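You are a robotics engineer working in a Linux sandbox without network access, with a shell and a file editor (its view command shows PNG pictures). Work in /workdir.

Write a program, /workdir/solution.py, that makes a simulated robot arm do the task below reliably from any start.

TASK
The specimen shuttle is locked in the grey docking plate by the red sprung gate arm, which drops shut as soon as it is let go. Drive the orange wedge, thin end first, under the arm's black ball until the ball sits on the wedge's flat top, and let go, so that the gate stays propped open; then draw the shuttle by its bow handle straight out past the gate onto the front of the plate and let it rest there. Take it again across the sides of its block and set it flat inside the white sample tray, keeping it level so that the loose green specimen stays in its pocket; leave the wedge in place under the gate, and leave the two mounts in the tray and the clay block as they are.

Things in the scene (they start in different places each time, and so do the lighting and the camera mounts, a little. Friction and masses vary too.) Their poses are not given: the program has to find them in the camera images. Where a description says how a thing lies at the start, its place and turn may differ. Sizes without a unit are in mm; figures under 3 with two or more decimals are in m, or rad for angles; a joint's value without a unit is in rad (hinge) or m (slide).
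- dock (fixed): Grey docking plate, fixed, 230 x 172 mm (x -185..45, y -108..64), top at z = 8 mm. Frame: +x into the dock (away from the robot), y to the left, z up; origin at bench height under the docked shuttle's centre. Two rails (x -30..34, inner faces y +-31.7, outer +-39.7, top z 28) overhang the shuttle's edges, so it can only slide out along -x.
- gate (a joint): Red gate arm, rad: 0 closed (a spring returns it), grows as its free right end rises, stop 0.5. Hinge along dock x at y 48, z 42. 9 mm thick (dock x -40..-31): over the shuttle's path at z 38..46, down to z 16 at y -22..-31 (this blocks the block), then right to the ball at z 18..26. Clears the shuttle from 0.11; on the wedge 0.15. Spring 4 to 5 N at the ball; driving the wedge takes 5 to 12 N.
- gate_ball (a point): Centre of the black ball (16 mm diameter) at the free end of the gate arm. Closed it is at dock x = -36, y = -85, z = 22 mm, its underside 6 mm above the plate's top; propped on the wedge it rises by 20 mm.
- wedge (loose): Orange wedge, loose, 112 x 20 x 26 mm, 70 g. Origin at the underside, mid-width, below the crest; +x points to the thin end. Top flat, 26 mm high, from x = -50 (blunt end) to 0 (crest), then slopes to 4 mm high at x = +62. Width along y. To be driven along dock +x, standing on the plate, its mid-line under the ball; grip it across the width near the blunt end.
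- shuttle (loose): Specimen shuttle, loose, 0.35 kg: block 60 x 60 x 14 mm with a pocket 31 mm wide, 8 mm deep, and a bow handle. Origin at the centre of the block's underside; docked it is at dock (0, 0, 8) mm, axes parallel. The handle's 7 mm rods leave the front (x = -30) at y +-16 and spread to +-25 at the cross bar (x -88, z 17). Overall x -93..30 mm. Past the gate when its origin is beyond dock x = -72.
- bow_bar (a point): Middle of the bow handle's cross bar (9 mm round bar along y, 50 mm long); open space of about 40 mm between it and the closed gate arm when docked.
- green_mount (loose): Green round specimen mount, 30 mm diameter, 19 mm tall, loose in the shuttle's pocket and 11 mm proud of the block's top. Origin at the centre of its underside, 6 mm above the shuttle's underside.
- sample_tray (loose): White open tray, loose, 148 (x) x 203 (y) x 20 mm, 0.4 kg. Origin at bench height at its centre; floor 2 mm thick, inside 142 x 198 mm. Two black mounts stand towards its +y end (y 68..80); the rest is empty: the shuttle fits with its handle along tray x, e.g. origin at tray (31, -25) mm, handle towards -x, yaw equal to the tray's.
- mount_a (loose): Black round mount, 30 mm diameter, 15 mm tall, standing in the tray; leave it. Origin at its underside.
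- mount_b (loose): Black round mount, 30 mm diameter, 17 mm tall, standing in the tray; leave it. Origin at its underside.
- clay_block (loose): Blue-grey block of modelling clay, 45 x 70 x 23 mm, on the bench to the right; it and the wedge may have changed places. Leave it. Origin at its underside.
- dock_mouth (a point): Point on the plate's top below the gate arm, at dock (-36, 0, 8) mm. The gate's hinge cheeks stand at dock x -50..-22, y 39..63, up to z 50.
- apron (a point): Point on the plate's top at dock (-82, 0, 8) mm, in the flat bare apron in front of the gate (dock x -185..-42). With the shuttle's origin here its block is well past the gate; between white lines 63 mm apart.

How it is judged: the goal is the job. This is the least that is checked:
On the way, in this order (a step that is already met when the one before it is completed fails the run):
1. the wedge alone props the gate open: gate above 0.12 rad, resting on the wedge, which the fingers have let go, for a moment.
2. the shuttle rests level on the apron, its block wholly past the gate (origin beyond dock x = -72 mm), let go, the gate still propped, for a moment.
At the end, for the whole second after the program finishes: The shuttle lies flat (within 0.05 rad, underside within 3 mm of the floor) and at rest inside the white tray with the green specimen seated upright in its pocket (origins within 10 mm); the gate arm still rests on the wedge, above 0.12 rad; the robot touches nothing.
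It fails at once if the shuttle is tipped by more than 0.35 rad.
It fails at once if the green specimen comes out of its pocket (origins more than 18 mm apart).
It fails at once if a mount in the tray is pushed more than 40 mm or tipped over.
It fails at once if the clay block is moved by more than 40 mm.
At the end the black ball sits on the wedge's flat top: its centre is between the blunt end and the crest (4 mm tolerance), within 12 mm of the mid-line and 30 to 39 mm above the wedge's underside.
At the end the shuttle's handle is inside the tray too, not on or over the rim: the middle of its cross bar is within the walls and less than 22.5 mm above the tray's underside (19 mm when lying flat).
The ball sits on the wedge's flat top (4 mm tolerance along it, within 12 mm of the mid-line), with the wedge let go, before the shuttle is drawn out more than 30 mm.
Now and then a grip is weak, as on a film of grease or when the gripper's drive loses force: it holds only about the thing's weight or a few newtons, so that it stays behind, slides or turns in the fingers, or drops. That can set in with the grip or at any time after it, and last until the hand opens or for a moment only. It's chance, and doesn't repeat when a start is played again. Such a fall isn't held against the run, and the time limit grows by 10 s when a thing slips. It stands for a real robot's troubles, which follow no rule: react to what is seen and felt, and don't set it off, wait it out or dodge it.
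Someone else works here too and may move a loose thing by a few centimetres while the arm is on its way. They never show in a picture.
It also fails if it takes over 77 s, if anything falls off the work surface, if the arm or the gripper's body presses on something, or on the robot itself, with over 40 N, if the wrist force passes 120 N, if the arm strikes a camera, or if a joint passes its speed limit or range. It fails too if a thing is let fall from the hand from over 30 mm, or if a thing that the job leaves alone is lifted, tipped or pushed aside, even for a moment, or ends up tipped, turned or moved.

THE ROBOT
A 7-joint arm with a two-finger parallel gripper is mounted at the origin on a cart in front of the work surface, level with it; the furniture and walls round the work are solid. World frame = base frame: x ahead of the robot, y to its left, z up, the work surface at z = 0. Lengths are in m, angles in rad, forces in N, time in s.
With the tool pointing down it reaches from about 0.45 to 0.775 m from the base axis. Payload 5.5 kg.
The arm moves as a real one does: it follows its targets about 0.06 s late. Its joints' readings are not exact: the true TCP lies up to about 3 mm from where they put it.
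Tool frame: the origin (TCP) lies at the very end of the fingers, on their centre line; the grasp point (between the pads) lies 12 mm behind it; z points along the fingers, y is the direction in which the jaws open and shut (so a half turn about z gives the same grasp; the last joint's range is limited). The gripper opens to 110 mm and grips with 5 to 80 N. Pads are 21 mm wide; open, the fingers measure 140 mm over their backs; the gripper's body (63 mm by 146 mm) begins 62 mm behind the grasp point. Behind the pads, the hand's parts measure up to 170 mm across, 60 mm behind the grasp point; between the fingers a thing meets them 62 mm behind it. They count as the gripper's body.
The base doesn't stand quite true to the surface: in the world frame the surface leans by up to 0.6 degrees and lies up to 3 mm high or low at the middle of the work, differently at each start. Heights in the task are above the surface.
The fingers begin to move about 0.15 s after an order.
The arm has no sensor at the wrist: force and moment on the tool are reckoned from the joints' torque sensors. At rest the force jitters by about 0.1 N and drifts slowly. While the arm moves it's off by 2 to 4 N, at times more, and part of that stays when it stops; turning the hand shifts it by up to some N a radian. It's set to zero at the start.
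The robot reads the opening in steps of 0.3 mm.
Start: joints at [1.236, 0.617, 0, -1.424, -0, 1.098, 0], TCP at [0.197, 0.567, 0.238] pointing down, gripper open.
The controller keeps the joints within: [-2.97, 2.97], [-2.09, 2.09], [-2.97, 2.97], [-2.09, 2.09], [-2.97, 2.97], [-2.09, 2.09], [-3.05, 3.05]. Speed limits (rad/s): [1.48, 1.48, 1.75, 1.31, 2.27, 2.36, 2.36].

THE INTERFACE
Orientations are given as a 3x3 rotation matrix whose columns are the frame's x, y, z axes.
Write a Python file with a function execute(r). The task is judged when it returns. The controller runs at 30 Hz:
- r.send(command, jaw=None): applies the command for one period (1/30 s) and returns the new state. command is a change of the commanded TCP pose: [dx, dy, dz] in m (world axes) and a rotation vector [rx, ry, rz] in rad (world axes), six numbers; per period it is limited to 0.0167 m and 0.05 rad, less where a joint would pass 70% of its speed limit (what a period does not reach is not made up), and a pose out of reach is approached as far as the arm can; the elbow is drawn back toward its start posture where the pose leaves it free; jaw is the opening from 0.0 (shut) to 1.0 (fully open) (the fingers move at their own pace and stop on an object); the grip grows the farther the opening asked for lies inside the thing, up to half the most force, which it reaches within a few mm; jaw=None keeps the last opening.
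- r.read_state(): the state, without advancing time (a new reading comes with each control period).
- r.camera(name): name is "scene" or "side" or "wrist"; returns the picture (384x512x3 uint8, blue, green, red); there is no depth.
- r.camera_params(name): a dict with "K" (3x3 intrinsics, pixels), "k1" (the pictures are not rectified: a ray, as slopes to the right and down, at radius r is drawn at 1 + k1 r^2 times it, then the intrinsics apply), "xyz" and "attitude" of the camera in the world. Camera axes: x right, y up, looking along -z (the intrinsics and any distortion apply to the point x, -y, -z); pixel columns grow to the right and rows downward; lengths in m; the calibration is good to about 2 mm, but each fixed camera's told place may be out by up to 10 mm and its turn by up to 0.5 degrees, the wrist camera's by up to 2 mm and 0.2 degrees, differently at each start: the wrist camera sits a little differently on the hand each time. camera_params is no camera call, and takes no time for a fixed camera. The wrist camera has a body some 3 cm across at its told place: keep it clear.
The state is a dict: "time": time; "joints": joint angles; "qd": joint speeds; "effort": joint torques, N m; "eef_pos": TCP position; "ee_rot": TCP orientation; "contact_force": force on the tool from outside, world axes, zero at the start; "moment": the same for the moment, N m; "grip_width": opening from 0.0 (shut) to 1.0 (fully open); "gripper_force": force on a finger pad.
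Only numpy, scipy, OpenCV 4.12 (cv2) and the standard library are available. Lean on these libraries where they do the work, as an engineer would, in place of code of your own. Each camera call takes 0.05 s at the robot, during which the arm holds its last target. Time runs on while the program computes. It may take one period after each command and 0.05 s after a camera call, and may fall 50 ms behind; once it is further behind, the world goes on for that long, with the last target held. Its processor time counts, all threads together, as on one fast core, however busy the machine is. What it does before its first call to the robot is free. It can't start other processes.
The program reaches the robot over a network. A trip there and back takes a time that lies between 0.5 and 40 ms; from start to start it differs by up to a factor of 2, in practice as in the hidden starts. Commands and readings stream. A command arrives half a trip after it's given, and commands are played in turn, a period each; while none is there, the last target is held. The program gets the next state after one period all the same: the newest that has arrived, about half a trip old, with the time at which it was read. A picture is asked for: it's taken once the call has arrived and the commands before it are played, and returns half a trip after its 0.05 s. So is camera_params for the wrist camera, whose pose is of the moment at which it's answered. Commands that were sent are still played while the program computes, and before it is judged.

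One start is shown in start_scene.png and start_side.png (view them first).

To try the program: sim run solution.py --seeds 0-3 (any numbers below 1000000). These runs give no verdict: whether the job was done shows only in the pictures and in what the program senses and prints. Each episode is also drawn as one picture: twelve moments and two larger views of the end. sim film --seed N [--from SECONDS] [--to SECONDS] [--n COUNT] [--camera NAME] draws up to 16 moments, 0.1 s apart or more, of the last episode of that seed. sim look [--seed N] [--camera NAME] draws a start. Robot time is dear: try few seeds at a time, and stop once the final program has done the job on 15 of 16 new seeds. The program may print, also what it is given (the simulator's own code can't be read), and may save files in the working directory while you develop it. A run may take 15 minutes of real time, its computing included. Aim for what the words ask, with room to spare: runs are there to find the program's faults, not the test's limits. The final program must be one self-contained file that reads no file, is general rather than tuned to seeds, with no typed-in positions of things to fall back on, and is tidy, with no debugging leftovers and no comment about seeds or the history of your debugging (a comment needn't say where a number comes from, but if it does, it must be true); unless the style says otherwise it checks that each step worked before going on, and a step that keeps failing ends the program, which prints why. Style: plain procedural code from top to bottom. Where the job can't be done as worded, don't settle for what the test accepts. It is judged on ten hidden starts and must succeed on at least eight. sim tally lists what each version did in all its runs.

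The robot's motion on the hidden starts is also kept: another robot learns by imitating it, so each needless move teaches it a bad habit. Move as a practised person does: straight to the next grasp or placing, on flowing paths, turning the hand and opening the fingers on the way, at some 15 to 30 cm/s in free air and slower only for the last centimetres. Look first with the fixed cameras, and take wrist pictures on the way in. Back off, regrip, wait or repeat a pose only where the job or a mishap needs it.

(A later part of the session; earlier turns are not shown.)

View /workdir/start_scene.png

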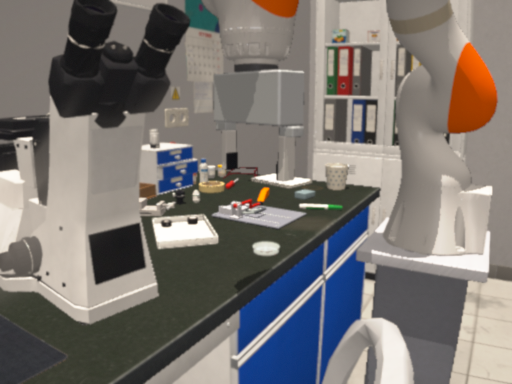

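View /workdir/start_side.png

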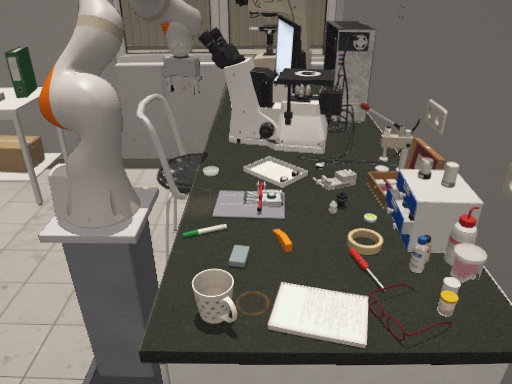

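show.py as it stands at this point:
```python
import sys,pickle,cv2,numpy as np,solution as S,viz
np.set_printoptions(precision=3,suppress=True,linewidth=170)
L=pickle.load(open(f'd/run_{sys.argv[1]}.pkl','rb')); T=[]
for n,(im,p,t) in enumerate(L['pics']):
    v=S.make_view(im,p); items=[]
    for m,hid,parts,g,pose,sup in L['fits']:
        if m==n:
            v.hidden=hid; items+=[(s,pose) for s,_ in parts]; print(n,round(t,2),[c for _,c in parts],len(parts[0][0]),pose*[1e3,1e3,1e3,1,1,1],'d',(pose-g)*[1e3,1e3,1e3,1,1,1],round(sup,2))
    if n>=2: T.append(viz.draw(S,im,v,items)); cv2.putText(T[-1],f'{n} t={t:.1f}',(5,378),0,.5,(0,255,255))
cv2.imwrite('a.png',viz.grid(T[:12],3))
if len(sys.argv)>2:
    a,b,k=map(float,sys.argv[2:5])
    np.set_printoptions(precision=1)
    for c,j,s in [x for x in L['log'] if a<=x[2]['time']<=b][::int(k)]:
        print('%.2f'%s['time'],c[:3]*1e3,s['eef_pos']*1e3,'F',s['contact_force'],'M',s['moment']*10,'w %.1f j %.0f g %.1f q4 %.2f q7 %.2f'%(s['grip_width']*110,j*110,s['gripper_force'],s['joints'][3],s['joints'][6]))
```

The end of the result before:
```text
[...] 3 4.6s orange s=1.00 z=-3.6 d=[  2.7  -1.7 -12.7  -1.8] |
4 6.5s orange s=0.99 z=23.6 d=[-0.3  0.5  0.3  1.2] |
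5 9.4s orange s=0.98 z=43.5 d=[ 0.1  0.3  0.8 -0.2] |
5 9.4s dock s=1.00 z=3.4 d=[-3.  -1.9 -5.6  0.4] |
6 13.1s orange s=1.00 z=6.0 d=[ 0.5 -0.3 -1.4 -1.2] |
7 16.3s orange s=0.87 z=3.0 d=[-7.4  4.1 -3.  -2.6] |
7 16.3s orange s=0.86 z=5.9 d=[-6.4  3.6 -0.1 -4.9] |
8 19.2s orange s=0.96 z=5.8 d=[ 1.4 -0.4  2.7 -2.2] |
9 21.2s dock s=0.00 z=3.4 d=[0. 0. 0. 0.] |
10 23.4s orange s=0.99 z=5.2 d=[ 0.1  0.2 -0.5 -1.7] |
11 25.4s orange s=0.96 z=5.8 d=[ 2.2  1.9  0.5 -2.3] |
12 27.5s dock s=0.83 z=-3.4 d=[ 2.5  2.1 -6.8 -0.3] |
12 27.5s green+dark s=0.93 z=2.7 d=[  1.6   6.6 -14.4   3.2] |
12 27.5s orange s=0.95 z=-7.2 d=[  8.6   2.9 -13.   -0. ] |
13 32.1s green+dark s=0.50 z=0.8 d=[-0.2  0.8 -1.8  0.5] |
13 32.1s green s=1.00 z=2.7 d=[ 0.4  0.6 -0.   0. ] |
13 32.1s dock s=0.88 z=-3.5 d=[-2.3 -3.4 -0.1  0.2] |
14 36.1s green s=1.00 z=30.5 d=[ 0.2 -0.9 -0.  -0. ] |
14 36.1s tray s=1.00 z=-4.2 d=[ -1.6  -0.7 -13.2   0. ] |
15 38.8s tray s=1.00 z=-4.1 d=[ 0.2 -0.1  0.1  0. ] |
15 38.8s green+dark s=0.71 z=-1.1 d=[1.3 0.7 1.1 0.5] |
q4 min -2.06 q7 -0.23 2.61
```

```bash
cd /workdir; python3 show.py 4 >/dev/null; cp a.png b.png; python3 show.py 8 8 9.5 1 | tail -45; cp a.png c.png; python3 show.py 11 > /dev/null
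```

View /workdir/b.png

View /workdir/a.png

View /workdir/c.png

```text
8.02 [-0.2  0.1 -0. ] [402.4 -39.3  42.8] F [-1.9  7.8  0.4] M [ 0.2 -1.3  4.9] w 19.6 j 16 g 40.0 q4 -2.05 q7 0.19
8.05 [-0.1  0.  -0.2] [402.3 -39.3  42.8] F [-1.4  6.8  0.5] M [-0.1 -1.7  4.2] w 19.6 j 16 g 40.0 q4 -2.05 q7 0.19
8.08 [-0.  -0.  -0.4] [402.2 -39.3  42.7] F [-2.1  6.1  1.4] M [-0.4 -2.2  3.5] w 19.6 j 16 g 40.0 q4 -2.05 q7 0.18
8.12 [ 0.  -0.1 -0.9] [402.2 -39.2  42.6] F [-2.6  6.6  1. ] M [ 0.  -1.6  3.6] w 19.6 j 16 g 40.0 q4 -2.05 q7 0.18
8.15 [ 0.1 -0.1 -1.4] [402.1 -39.2  42.3] F [-2.   6.3  1.1] M [ 0.2 -1.3  3.7] w 19.6 j 16 g 40.0 q4 -2.05 q7 0.17
8.18 [ 0.1 -0.1 -1.9] [402.1 -39.2  41.7] F [-2.   6.1  1.4] M [ 0.1 -1.4  3.6] w 19.6 j 16 g 40.0 q4 -2.05 q7 0.17
8.22 [ 0.2 -0.2 -2.4] [402.2 -39.3  40.7] F [-2.5  6.5  1.1] M [ 0.4 -0.9  3.6] w 19.6 j 16 g 40.0 q4 -2.05 q7 0.17
8.25 [ 0.2 -0.2 -2.8] [402.3 -39.4  39.2] F [-2.   7.7 -0.2] M [ 0.9 -0.2  4.8] w 19.6 j 16 g 40.0 q4 -2.05 q7 0.17
8.28 [ 0.2 -0.2 -2.9] [402.5 -39.6  37.1] F [-1.8  8.  -0.2] M [ 0.8 -0.2  4.9] w 19.6 j 16 g 40.0 q4 -2.05 q7 0.17
8.32 [ 0.2 -0.2 -2.8] [402.6 -39.8  34.6] F [-2.6  7.6  0.3] M [ 0.6 -0.8  4.2] w 19.6 j 16 g 40.0 q4 -2.05 q7 0.17
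8.35 [ 0.2 -0.2 -2.4] [402.8 -40.   31.8] F [-0.5  7.9 -0.3] M [ 0.5 -1.   5.5] w 19.6 j 16 g 40.0 q4 -2.05 q7 0.17
8.38 [ 0.1 -0.1 -1.9] [402.9 -40.2  29. ] F [-1.4  8.4 -1.2] M [ 0.6 -0.9  5.5] w 19.6 j 16 g 40.0 q4 -2.05 q7 0.17
8.42 [ 0.1 -0.1 -1.4] [403.1 -40.3  26.4] F [-1.   8.4 -1.5] M [ 0.6 -0.9  5.6] w 19.6 j 16 g 40.0 q4 -2.04 q7 0.17
8.45 [ 0.1 -0.1 -0.9] [403.2 -40.5  24.1] F [-2.   8.9 -1.1] M [ 0.2 -1.3  5.7] w 19.6 j 16 g 40.0 q4 -2.04 q7 0.17
8.48 [ 0.  -0.  -0.4] [403.3 -40.6  22.4] F [-3.   9.5 -1. ] M [ 0.2 -1.5  5.6] w 19.6 j 16 g 40.0 q4 -2.04 q7 0.17
8.52 [ 0.  -0.  -0.2] [403.3 -40.7  21.1] F [-2.8  8.9 -1.1] M [ 0.3 -1.2  5.1] w 19.6 j 16 g 40.0 q4 -2.04 q7 0.17
8.55 [ 0.  -0.  -0.2] [403.3 -40.8  20.4] F [-2.7  8.3 -0.2] M [-0.  -1.8  4.8] w 19.6 j 16 g 40.0 q4 -2.04 q7 0.17
8.58 [ 0.   0.  -0.2] [403.4 -40.8  19.9] F [-3.1  7.6 -0.1] M [ 0.1 -1.5  4.1] w 19.6 j 16 g 40.0 q4 -2.04 q7 0.17
8.62 [ 0.   0.  -0.2] [403.4 -40.8  19.7] F [-2.5  7.7  0.5] M [-0.1 -1.7  4.5] w 19.6 j 16 g 40.0 q4 -2.04 q7 0.17
8.65 [ 0.   0.  -0.2] [403.4 -40.8  19.5] F [-2.6  7.8  0.6] M [ 0.1 -1.6  4.4] w 19.6 j 16 g 40.0 q4 -2.04 q7 0.17
8.68 [ 0.   0.  -0.2] [403.5 -40.8  19.3] F [-2.4  8.   1.1] M [-0.  -1.5  4.7] w 19.6 j 16 g 40.0 q4 -2.04 q7 0.17
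8.72 [ 0.   0.  -0.2] [403.5 -40.8  19.2] F [-3.   8.4 16.3] M [1.  2.2 4.7] w 19.6 j 16 g 40.0 q4 -2.04 q7 0.17
8.75 [0.  0.  1.1] [403.6 -40.8  19.1] F [-6.   9.2 30.6] M [1.7 9.2 4.8] w 19.6 j 16 g 40.0 q4 -2.04 q7 0.17
8.78 [0.  0.  0.1] [403.6 -40.8  19.1] F [-6.2  9.1 30.9] M [1.7 9.7 4.8] w 19.6 j 16 g 40.0 q4 -2.04 q7 0.17
8.82 [-0.  -0.  -0.3] [403.5 -40.8  19.4] F [-2.4  8.8  0.4] M [ 0.  -1.5  5.4] w 19.6 j 16 g 40.0 q4 -2.04 q7 0.17
8.85 [-0.  -0.  -0.3] [403.5 -40.8  19.6] F [-2.4  8.8  1.3] M [-0.  -1.6  5.3] w 19.6 j 16 g 40.0 q4 -2.04 q7 0.16
8.88 [ 0.   0.  -0.4] [403.6 -40.8  19.6] F [-2.2  9.2  0.9] M [ 0.1 -1.6  5.6] w 19.6 j 16 g 40.0 q4 -2.04 q7 0.16
8.92 [ 0.   0.  -0.4] [403.5 -40.8  19.4] F [-2.3  9.4  0.8] M [ 0.1 -1.5  5.8] w 19.6 j 16 g 40.0 q4 -2.04 q7 0.16
8.95 [ 0.   0.  -0.4] [403.6 -40.8  19.1] F [-2.1  9.4 24.6] M [0.2 2.  5.9] w 19.6 j 16 g 40.0 q4 -2.04 q7 0.16
8.98 [0.  0.  1.6] [403.6 -40.9  19. ] F [-8.2 10.6 56.1] M [ 3.  17.6  5.7] w 19.6 j 16 g 40.0 q4 -2.04 q7 0.16
9.02 [0. 0. 0.] [403.6 -40.9  18.9] F [-9.3 10.6 61.7] M [ 3.6 21.   5.5] w 19.6 j 38 g 40.0 q4 -2.04 q7 0.16
9.05 [0. 0. 0.] [403.6 -40.8  19.3] F [-1.9  8.6  0.6] M [ 0.2 -0.5  5.8] w 19.6 j 38 g 40.0 q4 -2.04 q7 0.16
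9.08 [0. 0. 0.] [403.6 -40.8  19.6] F [-1.2  8.5  0.9] M [ 0.1 -1.6  5.6] w 19.6 j 38 g 40.0 q4 -2.04 q7 0.15
9.12 [0. 0. 0.] [403.6 -40.8  19.6] F [-1.   8.3  0.6] M [ 0.1 -1.6  5.6] w 19.6 j 38 g 40.0 q4 -2.04 q7 0.15
9.15 [0. 0. 0.] [403.5 -40.8  19.7] F [-0.8  8.4  0.4] M [ 0.  -1.6  5.8] w 19.6 j 38 g 40.0 q4 -2.04 q7 0.15
9.18 [0. 0. 0.] [403.5 -40.8  19.7] F [-0.9  8.3  1.2] M [ 0.1 -1.9  5.7] w 21.1 j 38 g 0.0 q4 -2.04 q7 0.15
9.22 [0. 0. 0.] [403.5 -40.8  19.6] F [-1.   8.1  1.1] M [-0.  -1.9  5.5] w 28.1 j 38 g 0.0 q4 -2.04 q7 0.15
9.25 [0. 0. 0.] [403.5 -40.8  19.6] F [-1.1  8.3  1. ] M [ 0.1 -1.7  5.6] w 33.1 j 38 g 0.0 q4 -2.04 q7 0.15
9.28 [0.  0.  0.1] [403.5 -40.8  19.6] F [-1.1  8.4  1. ] M [ 0.1 -1.7  5.6] w 35.7 j 38 g 0.0 q4 -2.04 q7 0.15
9.32 [0.  0.  0.2] [403.5 -40.8  19.6] F [-1.   8.3  1. ] M [ 0.2 -1.7  5.6] w 36.9 j 38 g 0.0 q4 -2.04 q7 0.15
9.35 [0.  0.  0.6] [403.5 -40.8  19.7] F [-1.1  8.4  0.9] M [ 0.1 -1.8  5.7] w 37.5 j 38 g 0.0 q4 -2.04 q7 0.15
9.38 [0.  0.  1.2] [403.5 -40.9  19.8] F [-1.   8.5  0.8] M [ 0.  -2.   5.8] w 37.8 j 38 g 0.0 q4 -2.04 q7 0.15
9.42 [0.  0.  1.9] [403.5 -40.8  20.2] F [-1.4  9.  -0.3] M [ 0.2 -1.7  5.9] w 37.8 j 38 g 0.0 q4 -2.04 q7 0.15
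9.45 [0.  0.  2.7] [403.4 -40.8  21.1] F [-2.6  9.3 -0.6] M [ 0.4 -1.6  5.5] w 38.0 j 38 g 0.0 q4 -2.04 q7 0.14
9.48 [0.  0.  3.4] [403.4 -40.8  22.5] F [-3.1  9.6 -1.7] M [ 0.7 -0.9  5.7] w 38.0 j 38 g 0.0 q4 -2.04 q7 0.14
```

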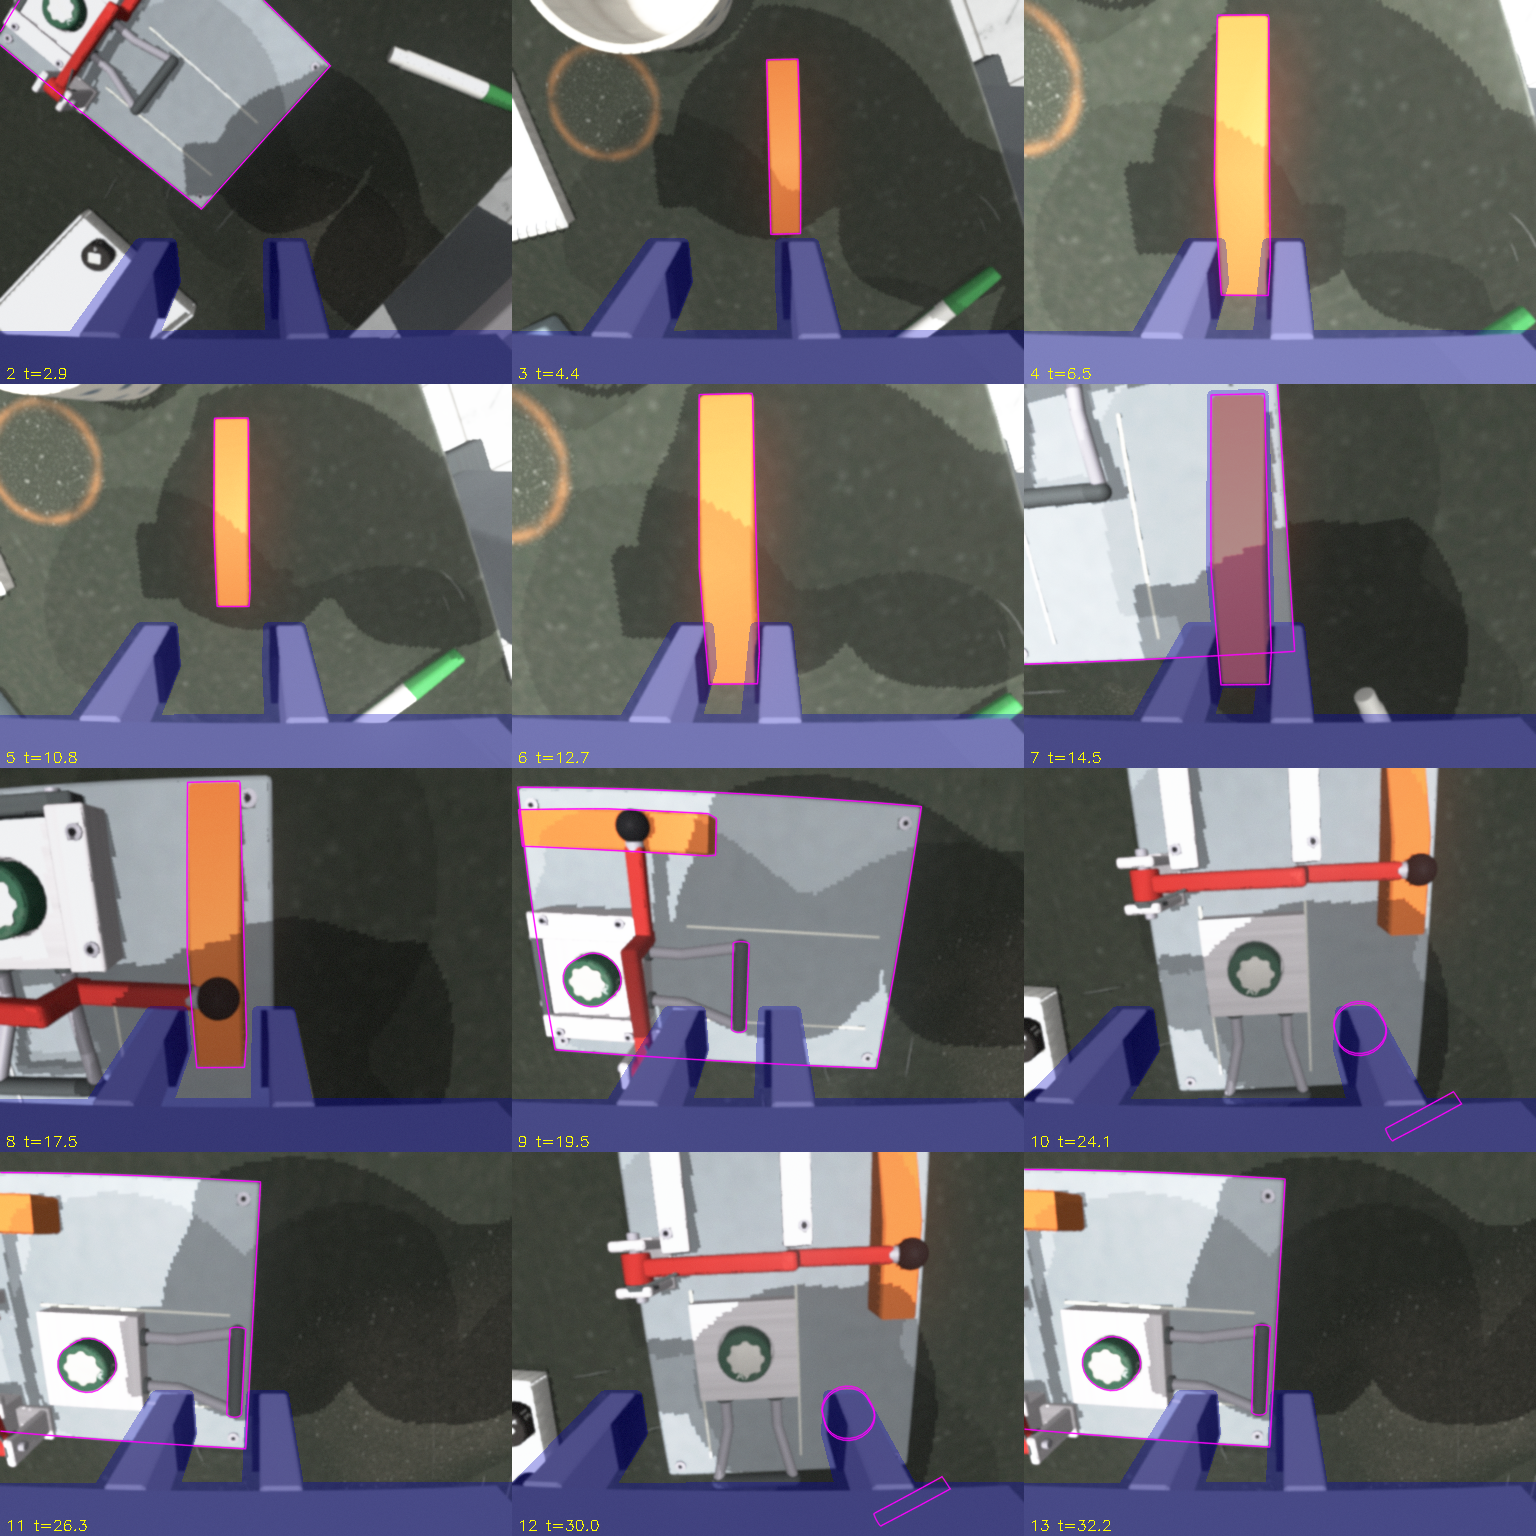

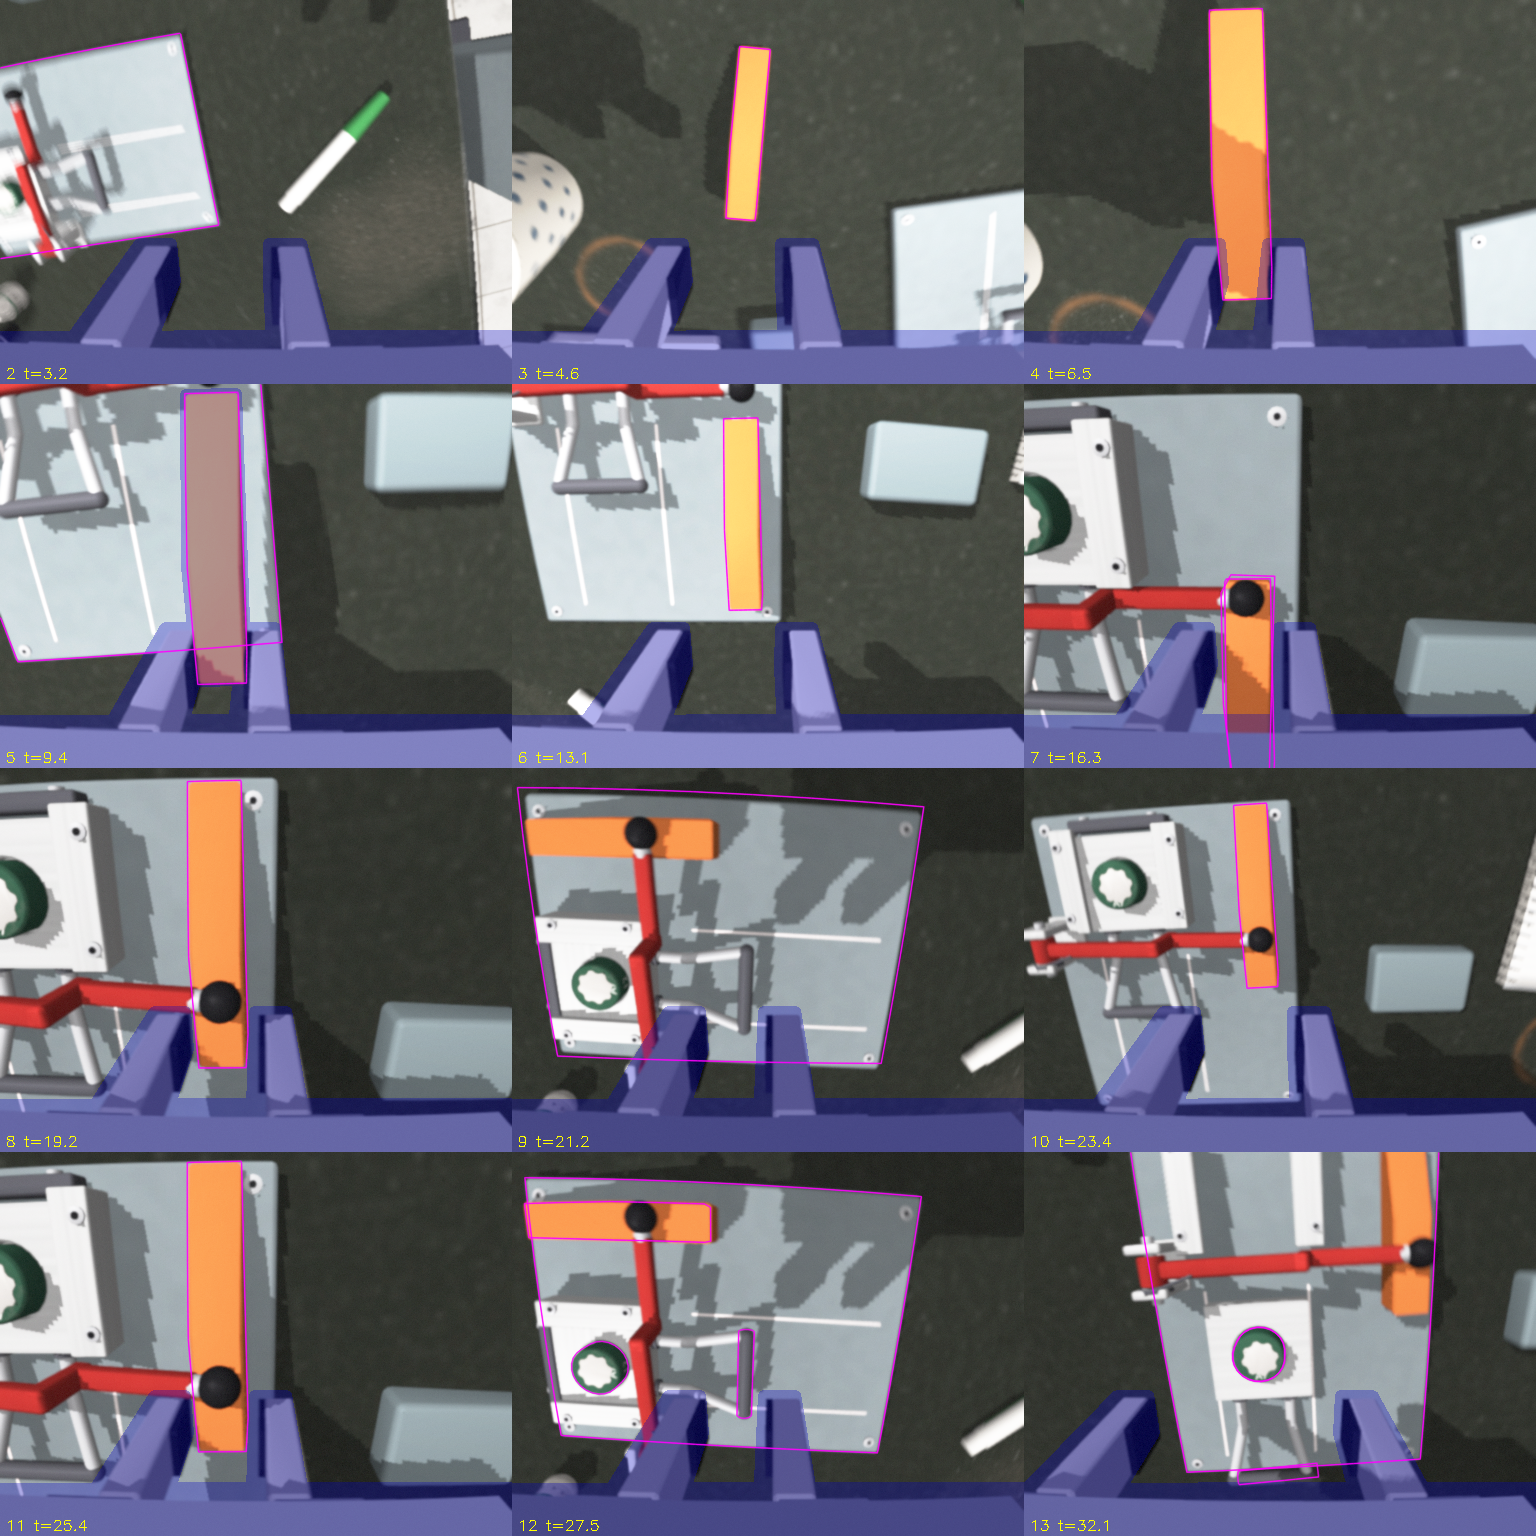

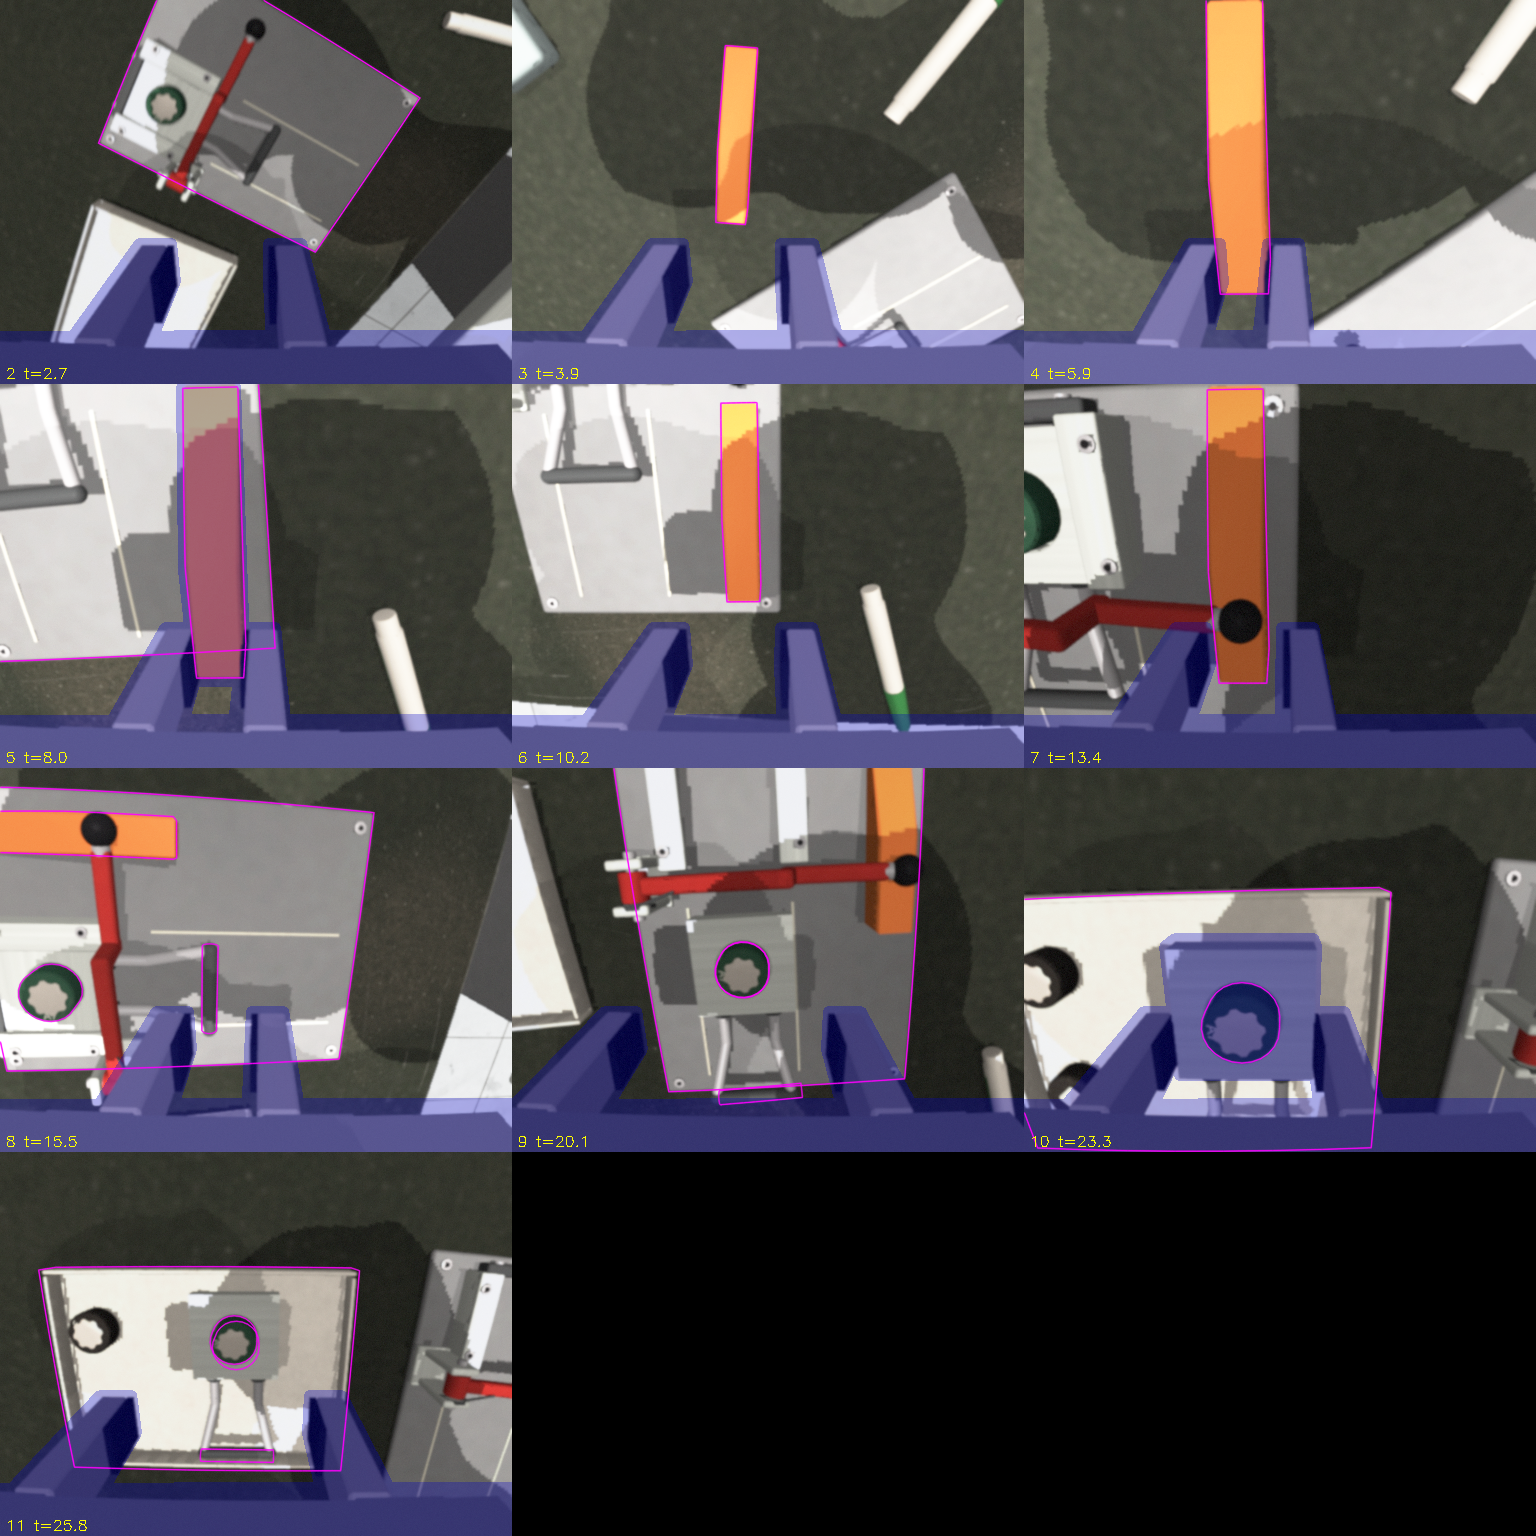

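```bash
cd /workdir; cat > t3.py <<'E'
import pickle,cv2,numpy as np,solution as S,viz
np.set_printoptions(precision=2,suppress=True,linewidth=170)
T=[]
for sd,n in ((4,10),(14,8),(8,9),(8,11),(0,10),(4,9),(11,13),(8,10)):
    L=pickle.load(open(f'd/run_{sd}.pkl','rb')); im=L['pics'][n][0]
    b,g,r=cv2.split(cv2.GaussianBlur(im.astype('f4'),(0,0),.8)); f=(g-r)/(g+r+15)
    T.append(np.vstack([im[120:300,40:340],cv2.cvtColor(np.clip(f*600,0,255).astype('u1'),8)[120:300,40:340],cv2.cvtColor(((f>.12)&(g>b)).astype('u1')*255,8)[120:300,40:340]]))
    print(sd,n,im[201,222:234].tolist(), np.percentile(f,[50,90,98,99.7]))
cv2.imwrite('a.png',viz.grid(T,4))
L=pickle.load(open('d/run_14.pkl','rb'))
for c,j,s in L['log'][::5]:
    if s['joints'][3]<-2.03: print(s['time'],s['eef_pos'],s['joints'])
for sd in (0,4,8,11,14):
    L=pickle.load(open(f'd/run_{sd}.pkl','rb')); lg=L['log']; print(sd,end=' ')
    for a,b in zip(lg,lg[1:]):
        if a[1]!=b[1] and b[2]['eef_pos'][2]<.03: print('%.0f@%.1f'%(b[1]*110,(lg[lg.index(b) if 0 else [id(x) for x in lg].index(id(b))+4][2]['eef_pos'][2])*1e3),end=' ')
    print()
E
python3 t3.py
```

View /workdir/a.png

```text
4 10 [[173, 178, 181], [175, 179, 183], [176, 180, 183], [177, 180, 184], [175, 180, 183], [174, 179, 182], [174, 177, 181], [177, 181, 184], [177, 180, 182], [172, 177, 179], [174, 179, 181], [176, 180, 182]] [0.02 0.03 0.04 0.12]
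14 8 [[181, 188, 190], [182, 187, 191], [183, 188, 190], [183, 187, 191], [184, 190, 194], [185, 189, 193], [184, 189, 193], [183, 188, 191], [183, 190, 193], [183, 189, 192], [181, 186, 190], [183, 187, 190]] [0.01 0.02 0.03 0.08]
8 9 [[118, 127, 137], [118, 128, 134], [119, 129, 137], [116, 124, 133], [119, 128, 136], [118, 127, 136], [117, 127, 135], [118, 128, 136], [120, 130, 136], [119, 127, 135], [118, 129, 136], [117, 127, 135]] [-0.01  0.01  0.02  0.19]
8 11 [[97, 106, 109], [111, 119, 126], [114, 123, 131], [114, 123, 131], [117, 125, 133], [116, 124, 132], [118, 126, 134], [116, 125, 134], [115, 125, 132], [116, 124, 131], [117, 125, 132], [117, 126, 134]] [-0.    0.02  0.03  0.13]
0 10 [[120, 121, 122], [122, 125, 124], [121, 123, 122], [121, 124, 125], [120, 122, 123], [122, 123, 123], [122, 124, 125], [121, 124, 124], [121, 123, 124], [120, 123, 124], [125, 127, 128], [124, 127, 128]] [0.02 0.04 0.05 0.17]
4 9 [[76, 76, 72], [73, 72, 69], [76, 75, 71], [78, 77, 74], [80, 80, 76], [84, 83, 79], [81, 79, 75], [81, 80, 75], [77, 76, 73], [75, 74, 70], [73, 72, 70], [70, 69, 66]] [0.02 0.03 0.04 0.18]
11 13 [[242, 244, 247], [243, 246, 248], [245, 246, 249], [244, 246, 248], [244, 246, 249], [244, 246, 248], [243, 245, 247], [242, 245, 247], [242, 245, 247], [241, 244, 246], [241, 243, 246], [240, 242, 245]] [0.02 0.03 0.04 0.2 ]
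8 10 [[135, 143, 143], [135, 141, 141], [136, 144, 142], [134, 142, 142], [134, 142, 141], [134, 141, 141], [135, 141, 141], [136, 144, 145], [134, 141, 141], [135, 141, 142], [135, 143, 142], [134, 142, 142]] [-0.    0.02  0.03  0.22]
1.8667 [0.33 0.24 0.21] [ 0.7   0.29 -0.08 -2.04  0.03  0.82 -0.81]
2.0333 [0.35 0.2  0.2 ] [ 0.6   0.28 -0.1  -2.06  0.04  0.8  -0.95]
2.2 [0.37 0.16 0.2 ] [ 0.51  0.28 -0.13 -2.08  0.05  0.79 -1.1 ]
2.3667 [0.39 0.11 0.19] [ 0.41  0.29 -0.15 -2.07  0.06  0.78 -1.25]
2.5333 [0.4  0.07 0.19] [ 0.31  0.32 -0.16 -2.05  0.07  0.78 -1.39]
0 16@10.4 36@19.2 5@15.0 27@15.2 56@13.4 78@9.4 
4 16@11.5 38@12.5 16@10.7 36@18.2 5@12.5 27@12.6 5@13.5 27@13.5 84@47.3 5@13.3 27@13.3 84@47.2 5@13.4 27@13.5 84@47.3 
8 16@10.8 38@19.7 16@15.8 36@15.7 5@12.0 27@12.1 56@9.0 78@6.2 
11 16@5.3 38@13.3 16@14.9 36@15.0 16@15.0 36@15.2 16@14.2 36@14.2 5@9.6 27@9.6 84@48.5 56@6.6 78@-0.0 
14 16@11.4 36@19.7 5@13.4 27@13.4 84@47.3 5@13.8 27@13.9 84@47.3 5@13.7 27@13.8 84@47.3 5@13.8 27@13.9 84@47.3
```

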